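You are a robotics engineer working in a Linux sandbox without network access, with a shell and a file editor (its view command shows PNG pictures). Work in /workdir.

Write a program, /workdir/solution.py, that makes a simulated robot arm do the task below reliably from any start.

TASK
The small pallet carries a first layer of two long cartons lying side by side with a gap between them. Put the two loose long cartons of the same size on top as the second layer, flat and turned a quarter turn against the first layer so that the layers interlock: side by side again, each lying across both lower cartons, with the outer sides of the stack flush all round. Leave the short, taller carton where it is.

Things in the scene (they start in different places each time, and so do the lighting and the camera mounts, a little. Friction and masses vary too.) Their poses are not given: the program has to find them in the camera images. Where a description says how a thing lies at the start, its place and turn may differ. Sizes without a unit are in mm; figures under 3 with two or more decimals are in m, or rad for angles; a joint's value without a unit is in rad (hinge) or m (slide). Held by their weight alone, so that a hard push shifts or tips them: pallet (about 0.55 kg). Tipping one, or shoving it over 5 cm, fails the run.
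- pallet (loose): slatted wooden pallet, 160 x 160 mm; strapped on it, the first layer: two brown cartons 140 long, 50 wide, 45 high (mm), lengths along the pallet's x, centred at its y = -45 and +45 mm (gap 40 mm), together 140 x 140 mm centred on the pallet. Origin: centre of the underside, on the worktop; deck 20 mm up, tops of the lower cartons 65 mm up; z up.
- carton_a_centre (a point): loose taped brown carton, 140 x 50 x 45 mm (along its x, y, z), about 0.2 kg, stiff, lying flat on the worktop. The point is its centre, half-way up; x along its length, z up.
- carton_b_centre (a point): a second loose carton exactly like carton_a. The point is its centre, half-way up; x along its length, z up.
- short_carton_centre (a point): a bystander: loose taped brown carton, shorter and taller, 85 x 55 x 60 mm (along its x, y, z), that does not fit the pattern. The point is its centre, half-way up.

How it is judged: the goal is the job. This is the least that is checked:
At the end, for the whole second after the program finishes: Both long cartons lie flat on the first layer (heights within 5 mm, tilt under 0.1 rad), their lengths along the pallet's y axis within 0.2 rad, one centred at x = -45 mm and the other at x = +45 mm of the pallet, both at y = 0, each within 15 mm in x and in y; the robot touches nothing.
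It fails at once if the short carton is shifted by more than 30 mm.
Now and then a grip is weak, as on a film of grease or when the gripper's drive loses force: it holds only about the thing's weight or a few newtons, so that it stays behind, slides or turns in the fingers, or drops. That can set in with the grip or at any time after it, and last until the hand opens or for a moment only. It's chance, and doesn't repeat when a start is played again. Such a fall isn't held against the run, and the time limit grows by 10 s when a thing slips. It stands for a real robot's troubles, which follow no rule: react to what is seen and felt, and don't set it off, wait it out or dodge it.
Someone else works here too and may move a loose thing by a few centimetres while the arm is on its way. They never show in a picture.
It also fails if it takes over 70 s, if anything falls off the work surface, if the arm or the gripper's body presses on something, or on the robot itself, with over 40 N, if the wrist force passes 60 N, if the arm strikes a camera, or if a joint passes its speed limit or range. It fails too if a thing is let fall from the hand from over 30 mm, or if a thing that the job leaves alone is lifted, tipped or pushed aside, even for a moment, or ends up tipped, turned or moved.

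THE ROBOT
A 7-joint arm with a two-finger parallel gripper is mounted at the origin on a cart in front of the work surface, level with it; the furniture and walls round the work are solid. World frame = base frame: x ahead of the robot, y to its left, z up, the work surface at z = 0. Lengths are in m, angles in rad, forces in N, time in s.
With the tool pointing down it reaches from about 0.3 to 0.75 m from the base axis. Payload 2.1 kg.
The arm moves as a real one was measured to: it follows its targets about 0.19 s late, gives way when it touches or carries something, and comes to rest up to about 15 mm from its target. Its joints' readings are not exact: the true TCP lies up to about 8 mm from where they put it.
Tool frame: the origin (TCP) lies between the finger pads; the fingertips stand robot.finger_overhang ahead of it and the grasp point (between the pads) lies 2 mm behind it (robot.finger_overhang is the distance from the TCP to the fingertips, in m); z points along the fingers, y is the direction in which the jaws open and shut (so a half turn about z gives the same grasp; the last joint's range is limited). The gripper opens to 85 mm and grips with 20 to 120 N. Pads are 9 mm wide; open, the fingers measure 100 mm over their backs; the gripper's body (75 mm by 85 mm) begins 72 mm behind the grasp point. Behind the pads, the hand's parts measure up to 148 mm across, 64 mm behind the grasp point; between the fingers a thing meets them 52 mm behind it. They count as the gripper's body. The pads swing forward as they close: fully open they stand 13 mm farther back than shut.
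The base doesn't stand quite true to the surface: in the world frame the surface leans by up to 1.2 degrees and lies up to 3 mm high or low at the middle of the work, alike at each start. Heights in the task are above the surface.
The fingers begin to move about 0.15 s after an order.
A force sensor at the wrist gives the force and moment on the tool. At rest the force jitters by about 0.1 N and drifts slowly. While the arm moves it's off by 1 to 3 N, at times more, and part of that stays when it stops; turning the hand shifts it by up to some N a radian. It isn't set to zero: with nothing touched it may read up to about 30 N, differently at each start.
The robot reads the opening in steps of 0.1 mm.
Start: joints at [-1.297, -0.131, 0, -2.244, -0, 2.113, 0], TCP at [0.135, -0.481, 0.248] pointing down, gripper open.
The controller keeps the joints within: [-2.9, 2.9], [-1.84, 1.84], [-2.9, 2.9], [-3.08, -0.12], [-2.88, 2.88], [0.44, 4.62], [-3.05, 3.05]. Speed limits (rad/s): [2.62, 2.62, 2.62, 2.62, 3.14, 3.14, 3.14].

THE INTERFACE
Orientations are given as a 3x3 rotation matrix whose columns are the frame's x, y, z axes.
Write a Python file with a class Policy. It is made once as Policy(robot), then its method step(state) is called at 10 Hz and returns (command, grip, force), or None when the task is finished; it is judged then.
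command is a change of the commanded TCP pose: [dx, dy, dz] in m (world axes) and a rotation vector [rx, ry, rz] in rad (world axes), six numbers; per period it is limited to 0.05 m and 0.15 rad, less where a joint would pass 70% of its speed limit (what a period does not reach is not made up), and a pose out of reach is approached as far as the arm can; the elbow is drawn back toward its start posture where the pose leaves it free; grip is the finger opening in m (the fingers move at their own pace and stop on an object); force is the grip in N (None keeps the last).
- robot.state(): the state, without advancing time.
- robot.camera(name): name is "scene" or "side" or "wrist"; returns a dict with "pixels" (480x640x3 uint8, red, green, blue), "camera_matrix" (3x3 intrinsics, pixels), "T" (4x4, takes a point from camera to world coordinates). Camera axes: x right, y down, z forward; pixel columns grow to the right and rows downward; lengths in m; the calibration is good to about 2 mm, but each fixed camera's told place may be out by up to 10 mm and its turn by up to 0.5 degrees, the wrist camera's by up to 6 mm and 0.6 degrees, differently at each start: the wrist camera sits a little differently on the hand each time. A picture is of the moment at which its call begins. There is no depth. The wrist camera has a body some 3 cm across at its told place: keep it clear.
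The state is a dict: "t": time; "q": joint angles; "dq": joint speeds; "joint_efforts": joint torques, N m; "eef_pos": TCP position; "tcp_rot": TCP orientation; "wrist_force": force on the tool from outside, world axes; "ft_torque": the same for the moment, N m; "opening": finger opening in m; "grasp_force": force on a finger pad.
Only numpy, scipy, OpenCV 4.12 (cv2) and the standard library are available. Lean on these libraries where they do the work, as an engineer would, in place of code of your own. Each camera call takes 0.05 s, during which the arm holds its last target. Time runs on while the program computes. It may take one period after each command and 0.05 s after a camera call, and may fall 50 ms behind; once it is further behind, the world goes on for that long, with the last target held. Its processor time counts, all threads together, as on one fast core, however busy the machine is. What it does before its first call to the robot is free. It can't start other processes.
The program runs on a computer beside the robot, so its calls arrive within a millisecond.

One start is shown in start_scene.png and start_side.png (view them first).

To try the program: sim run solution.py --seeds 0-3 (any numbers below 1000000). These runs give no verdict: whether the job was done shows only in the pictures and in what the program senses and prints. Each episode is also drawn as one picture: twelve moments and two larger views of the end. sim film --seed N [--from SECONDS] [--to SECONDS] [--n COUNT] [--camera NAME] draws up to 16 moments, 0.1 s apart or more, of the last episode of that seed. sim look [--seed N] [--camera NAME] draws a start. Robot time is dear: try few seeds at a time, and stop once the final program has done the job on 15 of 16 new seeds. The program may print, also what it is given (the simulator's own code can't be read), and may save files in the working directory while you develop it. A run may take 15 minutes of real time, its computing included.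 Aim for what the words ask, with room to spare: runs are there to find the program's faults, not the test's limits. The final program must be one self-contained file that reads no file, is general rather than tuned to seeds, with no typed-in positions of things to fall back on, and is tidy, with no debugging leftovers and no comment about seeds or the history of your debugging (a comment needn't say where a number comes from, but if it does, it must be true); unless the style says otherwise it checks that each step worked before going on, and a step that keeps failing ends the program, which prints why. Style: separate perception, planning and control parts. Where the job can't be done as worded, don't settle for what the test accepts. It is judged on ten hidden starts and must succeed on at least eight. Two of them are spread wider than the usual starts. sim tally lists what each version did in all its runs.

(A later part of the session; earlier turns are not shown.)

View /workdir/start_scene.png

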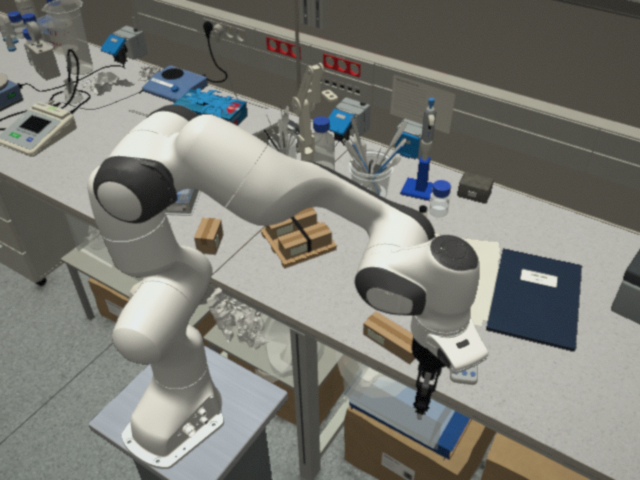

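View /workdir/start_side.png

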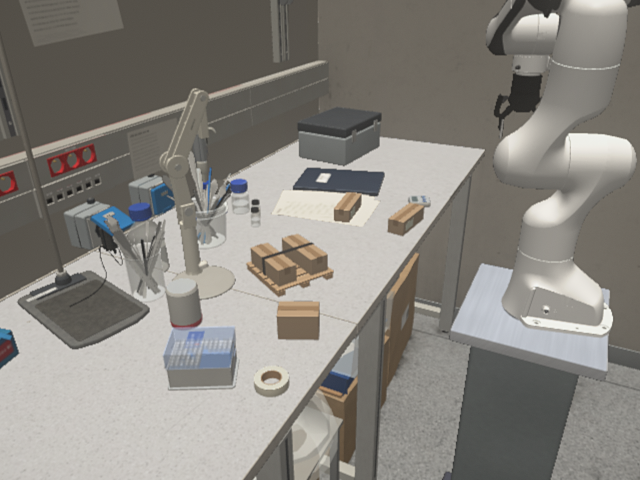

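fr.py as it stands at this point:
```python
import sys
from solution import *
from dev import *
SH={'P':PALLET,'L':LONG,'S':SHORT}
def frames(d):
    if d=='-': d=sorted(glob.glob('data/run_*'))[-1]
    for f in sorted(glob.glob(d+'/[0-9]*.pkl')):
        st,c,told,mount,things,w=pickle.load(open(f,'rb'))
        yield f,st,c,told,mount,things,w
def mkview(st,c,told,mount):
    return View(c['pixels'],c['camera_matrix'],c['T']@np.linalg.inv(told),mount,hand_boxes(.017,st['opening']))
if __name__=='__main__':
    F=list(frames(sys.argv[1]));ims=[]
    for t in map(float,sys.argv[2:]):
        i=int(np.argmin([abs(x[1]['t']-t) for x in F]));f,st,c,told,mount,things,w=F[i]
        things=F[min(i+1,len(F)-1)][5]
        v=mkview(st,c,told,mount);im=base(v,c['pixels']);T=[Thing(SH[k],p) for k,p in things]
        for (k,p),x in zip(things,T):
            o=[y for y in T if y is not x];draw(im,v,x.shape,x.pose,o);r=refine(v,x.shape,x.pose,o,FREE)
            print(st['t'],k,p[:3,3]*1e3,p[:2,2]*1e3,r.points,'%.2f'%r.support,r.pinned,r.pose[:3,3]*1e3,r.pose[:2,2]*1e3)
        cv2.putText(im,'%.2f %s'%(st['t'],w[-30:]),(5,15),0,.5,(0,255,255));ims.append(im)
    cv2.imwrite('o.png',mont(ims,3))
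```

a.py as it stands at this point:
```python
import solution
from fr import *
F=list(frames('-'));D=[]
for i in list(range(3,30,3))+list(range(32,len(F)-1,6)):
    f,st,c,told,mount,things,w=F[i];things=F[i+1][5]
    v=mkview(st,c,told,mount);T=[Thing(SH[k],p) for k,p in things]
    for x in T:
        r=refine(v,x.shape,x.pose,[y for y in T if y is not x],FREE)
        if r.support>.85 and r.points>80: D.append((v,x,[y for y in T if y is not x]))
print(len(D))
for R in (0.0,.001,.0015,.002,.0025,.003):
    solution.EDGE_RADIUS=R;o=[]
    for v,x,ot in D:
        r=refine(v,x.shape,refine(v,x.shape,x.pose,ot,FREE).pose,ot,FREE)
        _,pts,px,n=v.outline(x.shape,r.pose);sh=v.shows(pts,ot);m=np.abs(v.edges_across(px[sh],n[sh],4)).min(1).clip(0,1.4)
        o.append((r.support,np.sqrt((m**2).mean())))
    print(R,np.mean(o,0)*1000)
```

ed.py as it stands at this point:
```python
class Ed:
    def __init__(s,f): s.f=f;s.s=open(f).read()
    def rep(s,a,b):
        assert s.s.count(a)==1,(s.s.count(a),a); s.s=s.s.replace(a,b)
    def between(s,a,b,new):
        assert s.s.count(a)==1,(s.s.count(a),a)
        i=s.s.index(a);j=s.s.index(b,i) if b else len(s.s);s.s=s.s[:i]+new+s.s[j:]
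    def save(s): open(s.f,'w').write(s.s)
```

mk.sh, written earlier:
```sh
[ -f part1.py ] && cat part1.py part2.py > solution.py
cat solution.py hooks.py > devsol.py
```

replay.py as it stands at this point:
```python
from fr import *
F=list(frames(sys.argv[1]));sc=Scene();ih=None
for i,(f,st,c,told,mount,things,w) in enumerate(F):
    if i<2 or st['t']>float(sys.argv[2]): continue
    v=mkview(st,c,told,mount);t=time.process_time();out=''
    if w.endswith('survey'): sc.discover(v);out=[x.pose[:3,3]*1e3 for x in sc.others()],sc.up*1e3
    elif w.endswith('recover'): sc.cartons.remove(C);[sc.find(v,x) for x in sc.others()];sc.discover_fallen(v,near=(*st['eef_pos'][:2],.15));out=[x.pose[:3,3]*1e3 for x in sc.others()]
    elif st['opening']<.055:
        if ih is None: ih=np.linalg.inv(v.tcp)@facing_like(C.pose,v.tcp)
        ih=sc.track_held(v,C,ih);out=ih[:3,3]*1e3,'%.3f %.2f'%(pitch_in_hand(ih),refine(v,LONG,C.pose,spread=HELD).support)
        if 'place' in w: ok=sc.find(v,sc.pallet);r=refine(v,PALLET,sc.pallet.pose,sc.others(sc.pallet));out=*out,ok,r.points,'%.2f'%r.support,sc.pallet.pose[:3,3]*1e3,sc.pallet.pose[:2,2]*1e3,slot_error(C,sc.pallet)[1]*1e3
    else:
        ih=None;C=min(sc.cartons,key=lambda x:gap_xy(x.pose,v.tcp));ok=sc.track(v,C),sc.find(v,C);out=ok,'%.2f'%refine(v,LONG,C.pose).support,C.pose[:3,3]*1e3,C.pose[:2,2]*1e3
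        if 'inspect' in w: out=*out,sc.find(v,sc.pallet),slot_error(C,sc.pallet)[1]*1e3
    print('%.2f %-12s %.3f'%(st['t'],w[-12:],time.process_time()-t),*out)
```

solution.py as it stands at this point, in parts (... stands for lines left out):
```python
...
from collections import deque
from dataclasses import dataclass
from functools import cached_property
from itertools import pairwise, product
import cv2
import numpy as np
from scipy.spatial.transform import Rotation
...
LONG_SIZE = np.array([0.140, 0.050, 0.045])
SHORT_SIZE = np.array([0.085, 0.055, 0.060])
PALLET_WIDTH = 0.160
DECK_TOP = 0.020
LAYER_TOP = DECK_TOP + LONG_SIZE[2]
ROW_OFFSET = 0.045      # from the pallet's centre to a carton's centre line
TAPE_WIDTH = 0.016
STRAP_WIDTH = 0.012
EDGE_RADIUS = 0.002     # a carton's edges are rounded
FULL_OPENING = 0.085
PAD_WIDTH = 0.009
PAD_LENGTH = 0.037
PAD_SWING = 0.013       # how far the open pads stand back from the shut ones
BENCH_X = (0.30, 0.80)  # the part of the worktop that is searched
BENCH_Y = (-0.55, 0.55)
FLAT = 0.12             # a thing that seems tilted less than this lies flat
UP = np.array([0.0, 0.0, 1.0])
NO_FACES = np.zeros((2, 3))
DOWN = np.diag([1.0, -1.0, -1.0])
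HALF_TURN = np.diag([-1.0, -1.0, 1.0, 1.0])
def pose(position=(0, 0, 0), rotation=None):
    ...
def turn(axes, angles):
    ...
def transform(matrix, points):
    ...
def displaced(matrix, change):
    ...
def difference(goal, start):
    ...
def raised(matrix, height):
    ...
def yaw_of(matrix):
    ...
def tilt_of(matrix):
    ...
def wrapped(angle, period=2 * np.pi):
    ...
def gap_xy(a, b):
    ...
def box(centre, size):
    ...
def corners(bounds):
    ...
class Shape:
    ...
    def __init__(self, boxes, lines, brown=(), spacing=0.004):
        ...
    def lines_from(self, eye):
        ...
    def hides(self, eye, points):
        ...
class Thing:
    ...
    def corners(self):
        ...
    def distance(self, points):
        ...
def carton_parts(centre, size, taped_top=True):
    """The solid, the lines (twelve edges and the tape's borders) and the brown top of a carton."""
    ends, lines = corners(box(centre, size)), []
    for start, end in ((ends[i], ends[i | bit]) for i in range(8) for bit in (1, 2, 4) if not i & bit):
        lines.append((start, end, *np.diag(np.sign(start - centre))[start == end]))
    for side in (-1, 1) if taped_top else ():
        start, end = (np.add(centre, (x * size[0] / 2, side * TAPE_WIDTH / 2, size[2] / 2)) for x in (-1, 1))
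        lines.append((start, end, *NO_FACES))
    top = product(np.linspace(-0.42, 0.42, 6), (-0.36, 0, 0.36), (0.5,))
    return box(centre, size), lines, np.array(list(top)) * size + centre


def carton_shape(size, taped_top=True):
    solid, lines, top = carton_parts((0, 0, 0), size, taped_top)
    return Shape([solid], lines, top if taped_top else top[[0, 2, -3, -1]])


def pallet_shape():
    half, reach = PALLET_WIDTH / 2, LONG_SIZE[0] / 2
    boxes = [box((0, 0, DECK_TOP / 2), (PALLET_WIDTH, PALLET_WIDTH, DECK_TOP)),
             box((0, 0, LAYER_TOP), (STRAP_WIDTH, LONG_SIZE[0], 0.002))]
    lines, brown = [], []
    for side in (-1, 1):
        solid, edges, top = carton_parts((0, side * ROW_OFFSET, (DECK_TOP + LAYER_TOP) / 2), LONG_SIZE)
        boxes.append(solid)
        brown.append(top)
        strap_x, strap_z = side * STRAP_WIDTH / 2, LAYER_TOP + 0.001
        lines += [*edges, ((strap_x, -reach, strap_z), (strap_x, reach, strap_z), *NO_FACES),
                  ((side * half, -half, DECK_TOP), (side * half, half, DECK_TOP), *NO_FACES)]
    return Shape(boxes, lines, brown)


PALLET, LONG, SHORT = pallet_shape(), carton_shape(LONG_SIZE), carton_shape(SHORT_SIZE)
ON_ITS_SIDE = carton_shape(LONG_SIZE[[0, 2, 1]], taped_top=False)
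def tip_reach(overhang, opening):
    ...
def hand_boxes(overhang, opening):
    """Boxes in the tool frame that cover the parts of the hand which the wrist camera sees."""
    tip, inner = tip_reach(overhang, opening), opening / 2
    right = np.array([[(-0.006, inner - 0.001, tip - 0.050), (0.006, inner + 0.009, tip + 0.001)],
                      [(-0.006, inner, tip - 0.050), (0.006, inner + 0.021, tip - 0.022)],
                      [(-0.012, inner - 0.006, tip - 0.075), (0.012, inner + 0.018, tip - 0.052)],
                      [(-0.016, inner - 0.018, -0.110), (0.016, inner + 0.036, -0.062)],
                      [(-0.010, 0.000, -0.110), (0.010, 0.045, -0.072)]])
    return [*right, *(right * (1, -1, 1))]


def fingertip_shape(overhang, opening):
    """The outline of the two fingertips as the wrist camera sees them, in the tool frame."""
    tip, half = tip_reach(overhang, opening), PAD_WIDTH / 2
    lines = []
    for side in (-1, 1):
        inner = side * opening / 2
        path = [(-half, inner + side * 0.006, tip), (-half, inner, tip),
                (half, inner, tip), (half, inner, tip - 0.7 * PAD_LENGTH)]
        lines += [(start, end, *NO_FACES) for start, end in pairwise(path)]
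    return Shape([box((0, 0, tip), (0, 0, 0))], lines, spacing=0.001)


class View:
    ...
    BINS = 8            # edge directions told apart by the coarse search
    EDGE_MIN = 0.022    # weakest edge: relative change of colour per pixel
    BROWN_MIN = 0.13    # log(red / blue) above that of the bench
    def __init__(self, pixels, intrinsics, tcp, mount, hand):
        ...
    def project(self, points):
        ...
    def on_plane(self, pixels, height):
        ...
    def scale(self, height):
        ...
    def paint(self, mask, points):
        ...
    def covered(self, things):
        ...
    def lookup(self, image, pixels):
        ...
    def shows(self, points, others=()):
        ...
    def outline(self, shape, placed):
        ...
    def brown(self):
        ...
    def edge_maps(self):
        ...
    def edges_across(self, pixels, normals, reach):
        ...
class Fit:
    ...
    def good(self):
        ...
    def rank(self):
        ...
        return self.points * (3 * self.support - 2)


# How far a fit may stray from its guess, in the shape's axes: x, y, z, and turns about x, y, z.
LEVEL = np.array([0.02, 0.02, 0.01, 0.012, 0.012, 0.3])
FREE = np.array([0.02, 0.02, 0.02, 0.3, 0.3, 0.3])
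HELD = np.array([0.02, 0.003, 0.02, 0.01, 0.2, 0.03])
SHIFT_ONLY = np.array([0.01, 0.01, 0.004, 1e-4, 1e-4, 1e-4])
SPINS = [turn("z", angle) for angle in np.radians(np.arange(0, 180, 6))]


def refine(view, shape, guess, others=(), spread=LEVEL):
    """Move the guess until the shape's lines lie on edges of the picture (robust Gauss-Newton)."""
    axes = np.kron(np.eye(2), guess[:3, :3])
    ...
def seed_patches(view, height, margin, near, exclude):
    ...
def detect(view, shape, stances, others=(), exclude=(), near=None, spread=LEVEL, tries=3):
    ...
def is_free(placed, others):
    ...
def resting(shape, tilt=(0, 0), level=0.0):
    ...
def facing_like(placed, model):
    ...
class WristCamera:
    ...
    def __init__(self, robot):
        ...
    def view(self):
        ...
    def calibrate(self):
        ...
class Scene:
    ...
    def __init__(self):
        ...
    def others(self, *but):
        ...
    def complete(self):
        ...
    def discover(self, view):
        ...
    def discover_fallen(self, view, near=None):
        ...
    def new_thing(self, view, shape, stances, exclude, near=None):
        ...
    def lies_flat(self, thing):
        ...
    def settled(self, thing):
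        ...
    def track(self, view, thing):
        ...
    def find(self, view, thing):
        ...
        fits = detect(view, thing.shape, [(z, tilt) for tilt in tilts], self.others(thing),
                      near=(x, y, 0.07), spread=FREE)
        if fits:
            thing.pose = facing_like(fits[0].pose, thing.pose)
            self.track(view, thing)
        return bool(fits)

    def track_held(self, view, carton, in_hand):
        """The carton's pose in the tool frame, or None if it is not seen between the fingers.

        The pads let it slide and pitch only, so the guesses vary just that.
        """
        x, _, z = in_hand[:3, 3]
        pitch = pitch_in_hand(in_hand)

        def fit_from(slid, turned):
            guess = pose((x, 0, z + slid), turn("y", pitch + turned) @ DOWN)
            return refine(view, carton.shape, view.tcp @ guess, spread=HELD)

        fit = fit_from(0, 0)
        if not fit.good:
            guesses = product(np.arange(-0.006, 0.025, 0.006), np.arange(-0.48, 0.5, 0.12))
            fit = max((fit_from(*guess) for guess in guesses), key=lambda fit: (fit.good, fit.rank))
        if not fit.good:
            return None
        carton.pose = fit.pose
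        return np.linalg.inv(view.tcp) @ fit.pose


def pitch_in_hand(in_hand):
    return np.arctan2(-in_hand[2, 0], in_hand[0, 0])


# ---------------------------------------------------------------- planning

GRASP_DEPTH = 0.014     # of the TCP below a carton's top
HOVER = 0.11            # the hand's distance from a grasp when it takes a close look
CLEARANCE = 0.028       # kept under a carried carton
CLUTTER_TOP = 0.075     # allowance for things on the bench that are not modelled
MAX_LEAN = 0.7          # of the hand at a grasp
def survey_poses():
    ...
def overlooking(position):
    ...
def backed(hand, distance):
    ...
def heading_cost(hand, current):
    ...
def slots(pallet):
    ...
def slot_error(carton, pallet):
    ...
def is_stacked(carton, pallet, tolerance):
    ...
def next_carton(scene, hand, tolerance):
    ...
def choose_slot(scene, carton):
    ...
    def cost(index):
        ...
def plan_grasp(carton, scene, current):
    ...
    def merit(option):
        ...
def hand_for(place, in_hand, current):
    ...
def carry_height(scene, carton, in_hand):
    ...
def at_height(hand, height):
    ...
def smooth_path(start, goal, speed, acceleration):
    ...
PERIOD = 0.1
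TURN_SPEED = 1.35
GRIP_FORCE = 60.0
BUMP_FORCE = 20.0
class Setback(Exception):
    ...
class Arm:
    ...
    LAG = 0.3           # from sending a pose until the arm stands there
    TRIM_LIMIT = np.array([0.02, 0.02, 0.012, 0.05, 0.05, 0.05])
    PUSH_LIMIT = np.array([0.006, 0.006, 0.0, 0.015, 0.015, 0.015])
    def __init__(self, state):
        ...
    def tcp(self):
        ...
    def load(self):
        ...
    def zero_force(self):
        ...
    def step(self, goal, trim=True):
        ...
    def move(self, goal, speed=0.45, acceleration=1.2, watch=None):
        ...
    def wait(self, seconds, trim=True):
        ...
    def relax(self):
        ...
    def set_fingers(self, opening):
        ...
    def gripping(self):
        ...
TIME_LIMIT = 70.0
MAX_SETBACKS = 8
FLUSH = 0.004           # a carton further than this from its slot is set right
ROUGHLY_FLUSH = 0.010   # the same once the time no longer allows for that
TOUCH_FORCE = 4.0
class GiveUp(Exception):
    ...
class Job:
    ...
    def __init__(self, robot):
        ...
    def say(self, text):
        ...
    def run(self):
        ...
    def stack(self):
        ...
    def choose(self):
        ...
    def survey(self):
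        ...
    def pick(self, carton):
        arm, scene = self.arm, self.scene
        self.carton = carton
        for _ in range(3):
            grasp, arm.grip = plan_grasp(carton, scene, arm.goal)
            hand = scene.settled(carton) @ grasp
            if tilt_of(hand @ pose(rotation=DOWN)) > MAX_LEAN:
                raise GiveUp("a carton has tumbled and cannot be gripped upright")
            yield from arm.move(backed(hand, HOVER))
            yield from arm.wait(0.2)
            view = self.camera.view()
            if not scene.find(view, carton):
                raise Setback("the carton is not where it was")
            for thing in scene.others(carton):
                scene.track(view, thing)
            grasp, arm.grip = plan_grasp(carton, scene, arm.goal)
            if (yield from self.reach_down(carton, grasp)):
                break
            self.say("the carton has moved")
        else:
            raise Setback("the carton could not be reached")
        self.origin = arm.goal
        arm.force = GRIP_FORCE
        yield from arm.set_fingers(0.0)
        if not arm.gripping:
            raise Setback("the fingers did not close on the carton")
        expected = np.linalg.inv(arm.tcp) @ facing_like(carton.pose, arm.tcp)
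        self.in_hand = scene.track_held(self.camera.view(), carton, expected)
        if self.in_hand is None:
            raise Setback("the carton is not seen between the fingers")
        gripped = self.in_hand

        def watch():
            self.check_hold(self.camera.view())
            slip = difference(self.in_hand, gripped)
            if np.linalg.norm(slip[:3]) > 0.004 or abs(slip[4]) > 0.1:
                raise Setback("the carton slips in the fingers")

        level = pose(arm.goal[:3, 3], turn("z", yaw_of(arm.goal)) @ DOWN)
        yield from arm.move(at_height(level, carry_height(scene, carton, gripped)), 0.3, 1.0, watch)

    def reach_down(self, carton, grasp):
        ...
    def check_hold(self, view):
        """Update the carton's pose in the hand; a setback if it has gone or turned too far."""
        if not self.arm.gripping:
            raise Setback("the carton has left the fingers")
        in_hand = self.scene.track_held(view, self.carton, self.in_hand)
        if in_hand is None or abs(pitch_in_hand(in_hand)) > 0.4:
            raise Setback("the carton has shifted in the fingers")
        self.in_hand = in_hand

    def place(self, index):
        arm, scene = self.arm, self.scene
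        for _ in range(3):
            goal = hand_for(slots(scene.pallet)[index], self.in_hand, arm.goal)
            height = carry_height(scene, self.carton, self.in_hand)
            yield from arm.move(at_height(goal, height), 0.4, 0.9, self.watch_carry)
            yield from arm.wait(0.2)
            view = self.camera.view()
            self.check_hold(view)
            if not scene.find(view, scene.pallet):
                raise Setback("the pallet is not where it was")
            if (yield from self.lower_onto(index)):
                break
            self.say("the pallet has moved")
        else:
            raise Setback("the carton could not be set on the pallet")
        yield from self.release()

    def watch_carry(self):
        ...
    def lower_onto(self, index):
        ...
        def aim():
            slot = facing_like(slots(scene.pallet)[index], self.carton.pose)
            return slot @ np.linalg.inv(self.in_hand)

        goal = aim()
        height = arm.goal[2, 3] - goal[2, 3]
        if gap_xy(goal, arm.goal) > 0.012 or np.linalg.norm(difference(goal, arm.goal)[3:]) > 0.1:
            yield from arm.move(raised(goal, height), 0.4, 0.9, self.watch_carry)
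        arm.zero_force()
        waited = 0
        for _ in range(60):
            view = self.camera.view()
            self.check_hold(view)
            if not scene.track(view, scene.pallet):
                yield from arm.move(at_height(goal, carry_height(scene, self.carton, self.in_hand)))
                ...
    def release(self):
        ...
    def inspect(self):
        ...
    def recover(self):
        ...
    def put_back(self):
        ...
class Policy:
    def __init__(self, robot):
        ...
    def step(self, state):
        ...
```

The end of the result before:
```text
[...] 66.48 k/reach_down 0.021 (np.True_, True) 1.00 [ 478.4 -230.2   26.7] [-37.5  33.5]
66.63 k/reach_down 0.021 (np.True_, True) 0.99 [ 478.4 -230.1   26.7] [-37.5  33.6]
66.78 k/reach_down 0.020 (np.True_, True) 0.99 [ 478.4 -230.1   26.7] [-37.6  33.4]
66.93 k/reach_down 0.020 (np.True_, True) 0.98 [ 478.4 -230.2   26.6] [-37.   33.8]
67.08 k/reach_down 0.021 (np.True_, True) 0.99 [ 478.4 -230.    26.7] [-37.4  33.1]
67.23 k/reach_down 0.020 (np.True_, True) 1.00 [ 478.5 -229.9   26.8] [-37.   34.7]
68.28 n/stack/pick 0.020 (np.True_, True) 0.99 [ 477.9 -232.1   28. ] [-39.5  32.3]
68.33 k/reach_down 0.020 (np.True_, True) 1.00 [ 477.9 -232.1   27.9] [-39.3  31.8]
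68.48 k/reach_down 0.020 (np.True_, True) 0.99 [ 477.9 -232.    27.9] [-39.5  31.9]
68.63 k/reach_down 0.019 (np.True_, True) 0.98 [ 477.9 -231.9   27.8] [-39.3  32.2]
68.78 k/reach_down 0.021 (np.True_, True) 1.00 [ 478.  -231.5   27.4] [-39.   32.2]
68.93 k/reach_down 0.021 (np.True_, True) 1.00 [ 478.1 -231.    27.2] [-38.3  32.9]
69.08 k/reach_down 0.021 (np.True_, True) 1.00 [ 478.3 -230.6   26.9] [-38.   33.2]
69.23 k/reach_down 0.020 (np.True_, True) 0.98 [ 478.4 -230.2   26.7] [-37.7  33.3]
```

```bash
cd /workdir; cat > a.py <<'E'
from fr import *
F=list(frames('-'));ims=[]
for t in (36.73,44.67,45.67,46.35,46.95,47.85):
    i=int(np.argmin([abs(x[1]['t']-t) for x in F]));f,st,c,told,mount,things,w=F[i];things=F[i+1][5]
    v=mkview(st,c,told,mount);im=base(v,c['pixels'],2);T=[Thing(SH[k],p) for k,p in things]
    sc=Scene();sc.pallet,sc.short,*sc.cartons=T;sc.up=np.array([-.04,.028,.9988])
    if t>37: sc.pallet.pose[:3,3]=(.497,.0005,.0006)
    print([(sc.find(v,x),x.pose[:3,3]*1e3) for x in (T[3],T[0])],slot_error(T[3],T[0])[1]*1e3,refine(v,PALLET,T[0].pose,T[1:]).support)
    for x in T: draw(im,v,x.shape,x.pose,[y for y in T if y is not x],k=2)
    ims.append(im[220:850,320:1160])
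cv2.imwrite('o.png',mont(ims,2))
E
python3 a.py
```

View /workdir/o.png

```text
[(True, array([469.6,  33. ,  93. ])), (True, array([500.3,  -0.1,   2.9]))] [-3.9 -3.6  4.5] 0.8775510204081632
[(True, array([468.9,  33.1,  86.2])), (True, array([497.8,  -1.9,   0.4]))] [-4.  -5.6  0.2] 0.9050279329608939
[(True, array([467.8,  35.9,  86.8])), (True, array([496.9,   1.1,   0.7]))] [-4.2 -5.6  0.7] 0.8230088495575221
[(True, array([467.8,  34.6,  86.1])), (False, array([497. ,   0.5,   0.6]))] [-4.6 -2.6  0.2] 0.7007874015748031
[(True, array([467.4,  34.7,  85.8])), (False, array([497. ,   0.5,   0.6]))] [-5.  -5.5  0.1] 0.7317073170731707
[(False, array([467.8,  32.1,  95.9])), (True, array([496.7,   0.9,   0.7]))] [-7.1 -3.4  9.6] 0.775
```

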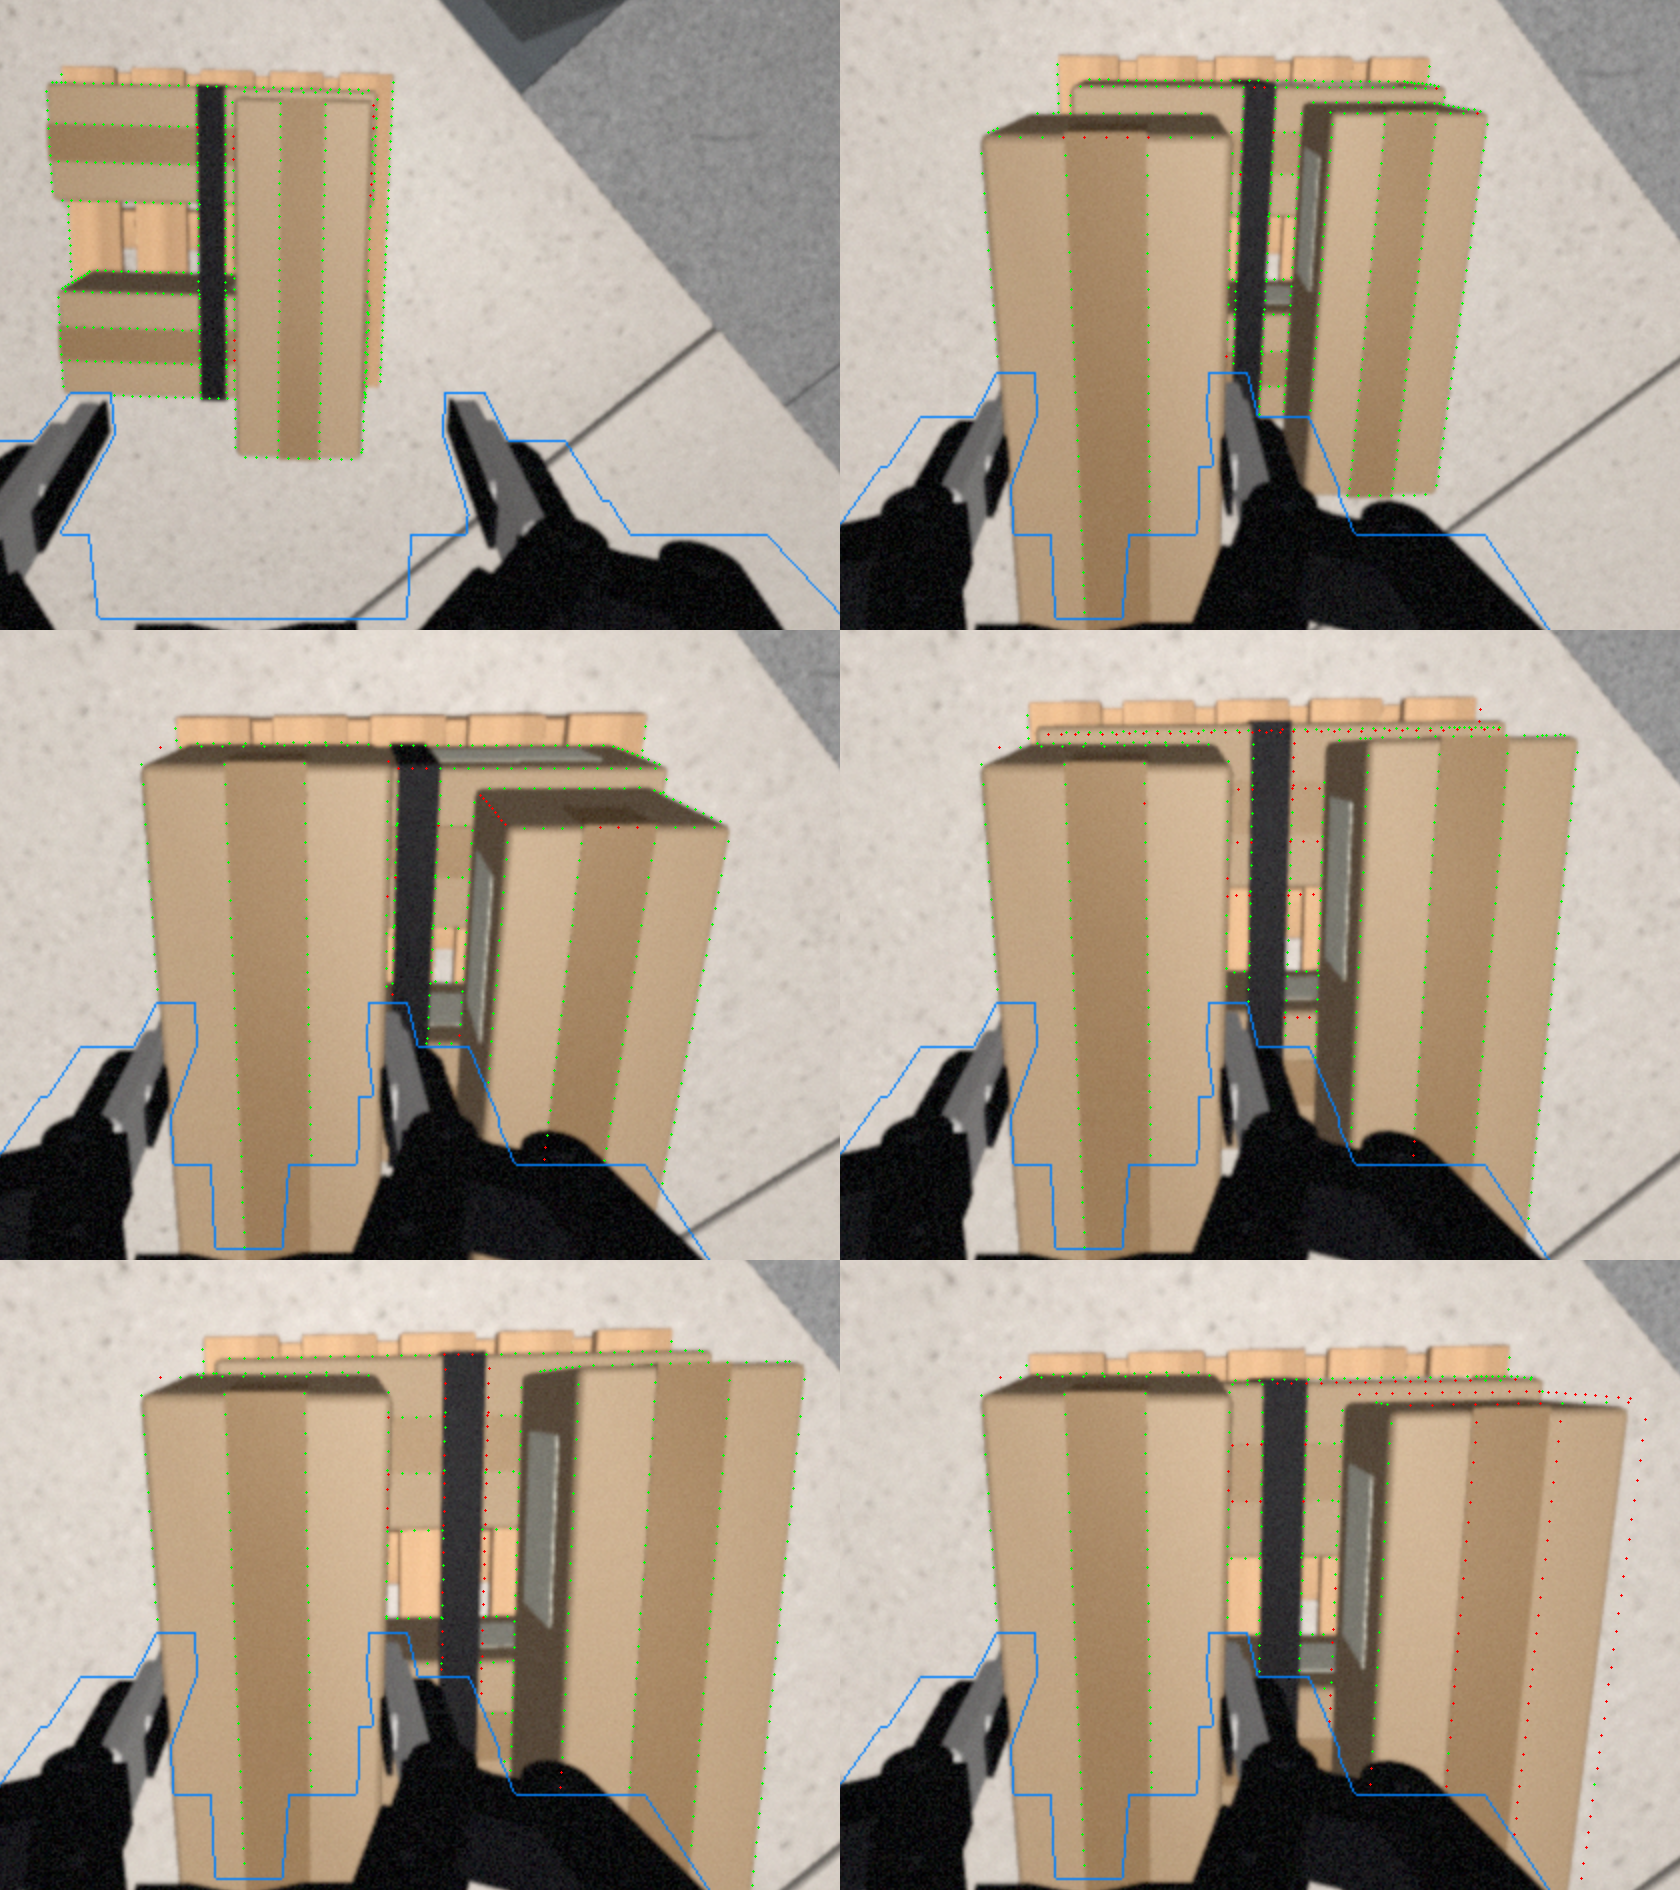

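```bash
cd /workdir; python3 - <<'E'
from ed import *
e=Ed('solution.py');rep,between=e.rep,e.between
between("        lines.append((start, end, *np.diag(","    top = product(",'''        faces = np.diag(np.sign(start - centre))[start == end]
        if taped_top and start[2] > centre[2] and start[1] != end[1]:
            # The tape runs over the end without rounding.
            near, far = (start + (0, (size[1] + side * TAPE_WIDTH) / 2, 0) for side in (-1, 1))
            lines += [(start, near, *faces), (near, far, *NO_FACES), (far, end, *faces)]
        else:
            lines.append((start, end, *faces))
    for side in (-1, 1) if taped_top else ():
        start, end = (np.add(centre, (x * size[0] / 2, side * TAPE_WIDTH / 2, size[2] / 2)) for x in (-1, 1))
        lines.append((start, end, *NO_FACES))
''')
between("    top = product(","def pallet_shape",'''    return box(centre, size), lines


def carton_shape(size, taped_top=True):
    solid, lines = carton_parts((0, 0, 0), size, taped_top)
    along = np.linspace(-0.42, 0.42, 6) if taped_top else (-0.45, 0.45)     # a side may carry a label
    return Shape([solid], lines, brown=size * list(product(along, (-0.36, 0, 0.36), (0.5,))))


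''')
rep('"""The solid, the lines (twelve edges and the tape\'s borders) and the brown top of a carton."""','"""The solid and the lines of a carton: its twelve edges and the borders of its tape."""')
rep("    lines, brown = [], []\n","    lines = []\n");rep("solid, edges, top = carton_parts","solid, edges = carton_parts");rep("        brown.append(top)\n","");rep("Shape(boxes, lines, brown)","Shape(boxes, lines)")
rep("(0.016, inner + 0.036, -0.062)","(0.016, inner + 0.036, tip - 0.065)")
rep("SHIFT_ONLY = ","FIXED = np.full(6, 1e-5)\nSHIFT_ONLY = ")
rep('''        x, _, z = in_hand[:3, 3]
''','''        x, _, z = in_hand[:3, 3]
''')
between("    def track_held","def pitch_in_hand",'''    def still_there(self, view, thing):
        """Update a half hidden thing's pose if possible; False only if it seems to have left."""
        if self.track(view, thing):
            return True
        fit = refine(view, thing.shape, thing.pose, self.others(thing), LEVEL)
        return fit.support > 0.55 and gap_xy(fit.pose, thing.pose) < 0.003


def measure_held(view, shape, in_hand):
    """A carton's pose in the tool frame, or None if it is not seen between the fingers.

    The pads only let it slide and pitch, so the guesses vary just that about `in_hand`.
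    """
    x, _, z = in_hand[:3, 3]

    def fit_from(slid, turned):
        guess = pose((x, 0, z + slid), turn("y", pitch_in_hand(in_hand) + turned) @ DOWN)
        return refine(view, shape, view.tcp @ guess, spread=HELD)

    fit = fit_from(0, 0)
    if not fit.good or fit.support < 0.9:
        guesses = product((-0.005, 0, 0.007, 0.014, 0.021), (0, 0.08, -0.08, 0.2, -0.2, 0.33, -0.33))
        fit = max((fit_from(*guess) for guess in guesses), key=lambda fit: (fit.good, fit.support))
    return np.linalg.inv(view.tcp) @ fit.pose if fit.good else None


def follow_held(view, shape, in_hand):
    """As measure_held, but keeps `in_hand` for as long as the picture agrees with it."""
    fit = refine(view, shape, view.tcp @ in_hand, spread=FIXED)
    return in_hand if fit.good and fit.support > 0.82 else measure_held(view, shape, in_hand)


''')
rep("self.in_hand = scene.track_held(self.camera.view(), carton, expected)","self.in_hand = measure_held(self.camera.view(), carton.shape, expected)")
rep("in_hand = self.scene.track_held(view, self.carton, self.in_hand)","in_hand = follow_held(view, self.carton.shape, self.in_hand)")
rep("        self.in_hand = in_hand\n","        self.in_hand, self.carton.pose = in_hand, view.tcp @ in_hand\n")
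rep("""            if not scene.track(view, scene.pallet):
""","""            for other in scene.others(self.carton, scene.pallet, scene.short):
                scene.track(view, other)
            if not scene.still_there(view, scene.pallet):
""")
rep("""            if not scene.find(view, scene.pallet):
""","""            for other in scene.others(self.carton, scene.pallet, scene.short):
                scene.find(view, other)
            if not scene.find(view, scene.pallet):
""")
e.save()
e=Ed('replay.py')
e.rep("if ih is None: ih=np.linalg.inv(v.tcp)@facing_like(C.pose,v.tcp)","if ih is None: ih=measure_held(v,LONG,np.linalg.inv(v.tcp)@facing_like(C.pose,v.tcp))")
e.rep("ih=sc.track_held(v,C,ih);","ih=follow_held(v,LONG,ih);C.pose=v.tcp@ih;")
e.rep("spread=HELD","spread=FIXED")
e.rep("ok=sc.find(v,sc.pallet);r","[sc.track(v,x) for x in sc.cartons if x is not C];ok=sc.track(v,sc.pallet),sc.find(v,sc.pallet);r")
e.save()
E
python3 replay.py - 60 | grep -v reach_down; sh mk.sh;  sim run devsol.py --seeds 0
```

```text
3.86 stack/survey 0.375 [array([501.9,  -7.9,   4. ]), array([ 679.3, -306.5,   40. ]), array([543.2, 346.9,  14.4]), array([ 490.5, -243.7,   31.3])] [-26.7  34.5 999. ]
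5.49 n/stack/pick 0.086 (np.False_, True) 0.98 [541.9 357.4  22.3] [-24.8  35.3]
9.84 n/stack/pick 0.016 [-1.1  0.  10. ] 0.095 1.00
9.99 n/stack/pick 0.011 [-1.1  0.  10. ] 0.095 1.00
10.14 n/stack/pick 0.009 [-1.1  0.  10. ] 0.095 1.00
10.29 n/stack/pick 0.010 [-1.1  0.  10. ] 0.095 1.00
10.44 n/stack/pick 0.010 [-1.1  0.  10. ] 0.095 1.00
10.59 n/stack/pick 0.010 [-1.1  0.  10. ] 0.095 1.00
10.74 n/stack/pick 0.010 [-1.1  0.  10. ] 0.095 1.00
10.89 n/stack/pick 0.011 [-1.1  0.  10. ] 0.095 1.00
11.04 n/stack/pick 0.010 [-1.1  0.  10. ] 0.095 1.00
12.69 /stack/place 0.141 [-1.1  0.  10. ] 0.095 0.93 (False, True) 152 0.99 [498.    0.9   2.2] [-30.3  25.4] [-9.3  8.1 40.6]
19.73 tack/recover 0.183 [503.4  -4.5   4.1] [ 679.3 -306.5   40. ] [ 490.5 -243.7   31.3] [545.5 347.9  19.1]
28.18 n/stack/pick 0.020 (np.True_, True) 1.00 [543.7 354.3  23.5] [-31.   32.6]
30.28 n/stack/pick 0.016 [0.8 0.  7. ] 0.023 1.00
30.43 n/stack/pick 0.011 [0.8 0.  7. ] 0.023 1.00
30.58 n/stack/pick 0.011 [0.8 0.  7. ] 0.023 1.00
30.73 n/stack/pick 0.012 [0.8 0.  7. ] 0.023 1.00
30.88 n/stack/pick 0.012 [0.8 0.  7. ] 0.023 1.00
31.03 n/stack/pick 0.013 [0.8 0.  7. ] 0.023 1.00
31.18 n/stack/pick 0.012 [0.8 0.  7. ] 0.023 1.00
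31.33 n/stack/pick 0.012 [0.8 0.  7. ] 0.023 1.00
31.48 n/stack/pick 0.012 [0.8 0.  7. ] 0.023 1.00
33.13 /stack/place 0.144 [0.8 0.  7. ] 0.023 0.98 (False, True) 183 0.91 [498.    1.5   2.7] [-30.8  26.2] [-6.9 -3.1 37.8]
33.18 e/lower_onto 0.039 [0.8 0.  7. ] 0.023 0.94 (np.True_, True) 194 0.93 [498.2   1.6   2.5] [-31.   24.5] [-6.9 -2.7 37.9]
33.33 e/lower_onto 0.040 [0.8 0.  7. ] 0.023 0.91 (np.True_, True) 250 0.94 [497.8   1.3   2.6] [-26.  32.] [-5.6 -1.7 37.7]
33.48 e/lower_onto 0.040 [0.8 0.  7. ] 0.023 0.96 (np.True_, True) 248 0.91 [497.3   2.4   3.7] [-28.3  26.9] [-3.1 -2.2 30.9]
33.63 e/lower_onto 0.039 [0.8 0.  7. ] 0.023 1.00 (np.True_, True) 194 0.94 [497.7   2.6   2.6] [-29.7  27.6] [ 1.2  0.7 23.3]
33.78 e/lower_onto 0.039 [0.8 0.  7. ] 0.023 0.96 (np.True_, True) 207 0.97 [497.7   3.    2.5] [-31.9  25.6] [ 3.   2.7 17.7]
33.93 e/lower_onto 0.035 [0.8 0.  7. ] 0.023 0.97 (np.True_, True) 205 0.98 [497.6   3.1   2.4] [-31.9  25.9] [ 3.2  3.4 14.2]
34.08 e/lower_onto 0.036 [0.8 0.  7. ] 0.023 0.97 (np.True_, True) 205 0.98 [497.6   3.2   2.4] [-31.9  26. ] [ 3.5  3.7 11.3]
34.23 e/lower_onto 0.035 [0.8 0.  7. ] 0.023 0.98 (np.True_, True) 198 0.95 [497.4   3.4   2.7] [-32.3  24.4] [3.8 3.8 8.5]
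34.38 e/lower_onto 0.035 [0.8 0.  7. ] 0.023 0.99 (np.True_, True) 197 0.96 [497.4   3.3   2.6] [-31.6  25.3] [3.2 2.9 7.1]
34.53 e/lower_onto 0.035 [0.8 0.  7. ] 0.023 0.98 (np.True_, True) 207 0.96 [497.4   3.1   2.3] [-30.  28.] [1.4 0.9 6.9]
34.68 e/lower_onto 0.036 [0.8 0.  7. ] 0.023 0.97 (np.True_, True) 249 0.92 [497.5   3.2   2.3] [-30.3  25.4] [-0.3 -1.1  6.5]
34.83 e/lower_onto 0.036 [0.8 0.  7. ] 0.023 0.95 (np.True_, True) 251 0.88 [497.6   2.9   1.9] [-31.4  28.7] [-1.2 -1.9  5.5]
34.98 e/lower_onto 0.036 [0.8 0.  7. ] 0.023 0.88 (np.True_, True) 243 0.88 [497.3   2.6   1.9] [-30.6  32.4] [-2.1 -2.7  5.2]
36.73 tack/inspect 0.026 (np.True_, True) 0.86 [470.7  34.   90.5] [-26.   35.8] True [-4.  -4.8  1.9]
38.32 n/stack/pick 0.081 (np.False_, True) 1.00 [ 481.1 -236.6   27.1] [-27.7  33.3]
41.92 n/stack/pick 0.015 [-1.6 -0.1  8.6] -0.010 1.00
42.07 n/stack/pick 0.010 [-1.6 -0.1  8.6] -0.010 1.00
42.22 n/stack/pick 0.011 [-1.6 -0.1  8.6] -0.010 1.00
42.37 n/stack/pick 0.010 [-1.6 -0.1  8.6] -0.010 1.00
42.52 n/stack/pick 0.010 [-1.6 -0.1  8.6] -0.010 1.00
42.67 n/stack/pick 0.010 [-1.6 -0.1  8.6] -0.010 1.00
42.82 n/stack/pick 0.010 [-1.6 -0.1  8.6] -0.010 1.00
42.97 n/stack/pick 0.010 [-1.6 -0.1  8.6] -0.010 1.00
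43.12 n/stack/pick 0.010 [-1.6 -0.1  8.6] -0.010 1.00
43.27 n/stack/pick 0.010 [-1.6 -0.1  8.6] -0.010 1.00
44.62 /stack/place 0.038 [-1.6 -0.1  8.6] -0.010 0.93 (np.True_, True) 175 0.90 [497.6  -2.   -0. ] [-29.   34.2] [-1.8 -2.1 83.3]
44.67 e/lower_onto 0.039 [-1.6 -0.1  8.6] -0.010 0.99 (np.True_, True) 178 0.91 [497.5  -2.    0.4] [-29.   33.1] [-3.  -2.2 82.6]
44.82 e/lower_onto 0.040 [-1.6 -0.1  8.6] -0.010 1.00 (np.True_, True) 183 0.90 [497.6  -1.8   0.4] [-31.1  31.8] [-6.  -0.9 81.1]
44.97 e/lower_onto 0.041 [-1.6 -0.1  8.6] -0.010 1.00 (np.True_, True) 204 0.92 [497.4  -1.3   0.1] [-32.9  30.2] [-9.9 -1.3 74.1]
45.12 e/lower_onto 0.043 [-1.6 -0.1  8.6] -0.010 1.00 (np.True_, True) 189 0.86 [497.3  -0.5   0.2] [-32.8  30.9] [-6.7  3.3 59.9]
45.27 e/lower_onto 0.040 [-1.6 -0.1  8.6] -0.010 1.00 (np.True_, True) 174 0.85 [497.    0.3  -0.1] [-31.3  32. ] [-2.7  7.5 47.3]
45.42 e/lower_onto 0.040 [-1.6 -0.1  8.6] -0.010 0.92 (np.True_, True) 145 0.88 [496.8   0.9  -0.1] [-32.   31.1] [ 1.2 10.2 36. ]
45.67 e/lower_onto 0.039 [-1.6 -0.1  8.6] -0.010 0.92 (np.True_, True) 113 0.82 [496.6   1.1  -0.2] [-31.6  32.6] [ 7.7 11.1 22.7]
45.90 e/lower_onto 0.042 [-1.6 -0.1  8.6] -0.010 0.95 (np.True_, True) 129 0.84 [496.6   1.2  -0.4] [-30.2  32. ] [ 7.1  7.8 23.3]
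46.05 e/lower_onto 0.039 [-1.6 -0.1  8.6] -0.010 0.92 (np.True_, True) 114 0.81 [496.6   0.8  -0.5] [-29.7  33.4] [ 7.3  6.6 25.1]
46.20 e/lower_onto 0.039 [-1.6 -0.1  8.6] -0.010 0.93 (np.True_, True) 129 0.84 [496.8   0.2  -0.2] [-30.6  32.7] [ 5.6  0.3 25.8]
46.35 e/lower_onto 0.125 [-1.6 -0.1  8.6] -0.010 1.00 (False, False) 112 0.65 [496.8   0.2  -0.2] [-30.6  32.7] [ 1.  -7.  22.6]
46.50 e/lower_onto 0.144 [-1.6 -0.1  8.6] -0.010 1.00 (False, True) 118 0.80 [501.6  -3.2   0.6] [-107.8   76.8] [-5.7 -9.8 12.2]
46.65 e/lower_onto 0.144 [-1.6 -0.1  8.6] -0.010 0.96 (False, True) 98 0.78 [488.3  18.6  -6.6] [-52.  -67.4] [36.3 62.7 19.3]
46.80 e/lower_onto 0.145 [-1.6 -0.1  8.6] -0.010 1.00 (False, True) 120 0.78 [498.9  -2.6  -2.5] [-26.9  46.7] [40.4 46.9 10.8]
46.95 e/lower_onto 0.122 [-1.6 -0.1  8.6] -0.010 1.00 (np.False_, False) 125 0.74 [498.9  -2.6  -2.5] [-26.9  46.7] [39.5 48.9 10.7]
47.10 e/lower_onto 0.122 [-1.6 -0.1  8.6] -0.010 0.99 (np.False_, False) 139 0.76 [498.9  -2.6  -2.5] [-26.9  46.7] [39.  50.4  9.3]
47.25 e/lower_onto 0.124 [-1.6 -0.1  8.6] -0.010 0.99 (np.False_, False) 172 0.77 [498.9  -2.6  -2.5] [-26.9  46.7] [39.3 49.8  9. ]
47.40 e/lower_onto 0.040 [-1.6 -0.1  8.6] -0.010 1.00 (np.True_, True) 173 0.79 [498.7  -2.3  -4.8] [-36.5  45.1] [41.2 49.2 10.8]
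47.55 e/lower_onto 0.135 [-1.6 -0.1  8.6] -0.010 1.00 (False, True) 156 0.78 [502.5  -5.2   0.2] [ 3.1 -6.6] [-9.9  1.9  9. ]
47.70 e/lower_onto 0.133 [-1.6 -0.1  8.6] -0.010 0.98 (np.False_, False) 101 0.70 [502.5  -5.2   0.2] [ 3.1 -6.6] [-12.6  -0.6   9.6]
47.85 e/lower_onto 0.107 [-1.6 -0.1  8.6] -0.010 1.00 (np.False_, False) 98 0.68 [502.5  -5.2   0.2] [ 3.1 -6.6] [-14.   -1.2   8.6]
56.70 tack/recover 0.337 [492.3  -8.2  -6. ] [ 669.8 -299.1   35.5] [464.3  27.7  79.7] [ 479.2 -238.4   27.1]
seed 0: ran (27.11 s, 0.36 s of it while the program computed)
  peaks (forces smoothed over 0.04 s; joint_speed as a share of its limit): {'wrist_N': 9.78, 'joint_speed': 0.43}
  printed:
    DIR data/run_9219542234
     15.4 s  carton off its slot by [-1.3  0.8  3.1] mm, turned 0.008 rad, tilted 0.018 rad
     25.8 s  carton off its slot by [-1.1  1.   2.7] mm, turned -0.005 rad, tilted 0.010 rad
     25.8 s  carton off its slot by [-1.4  0.1  0.2] mm, turned 0.013 rad, tilted 0.008 rad
     25.8 s  done: both cartons lie flush on the first layer
seed 0 drawn, picture: /workdir/pics/film_7_0.png
1 run
```

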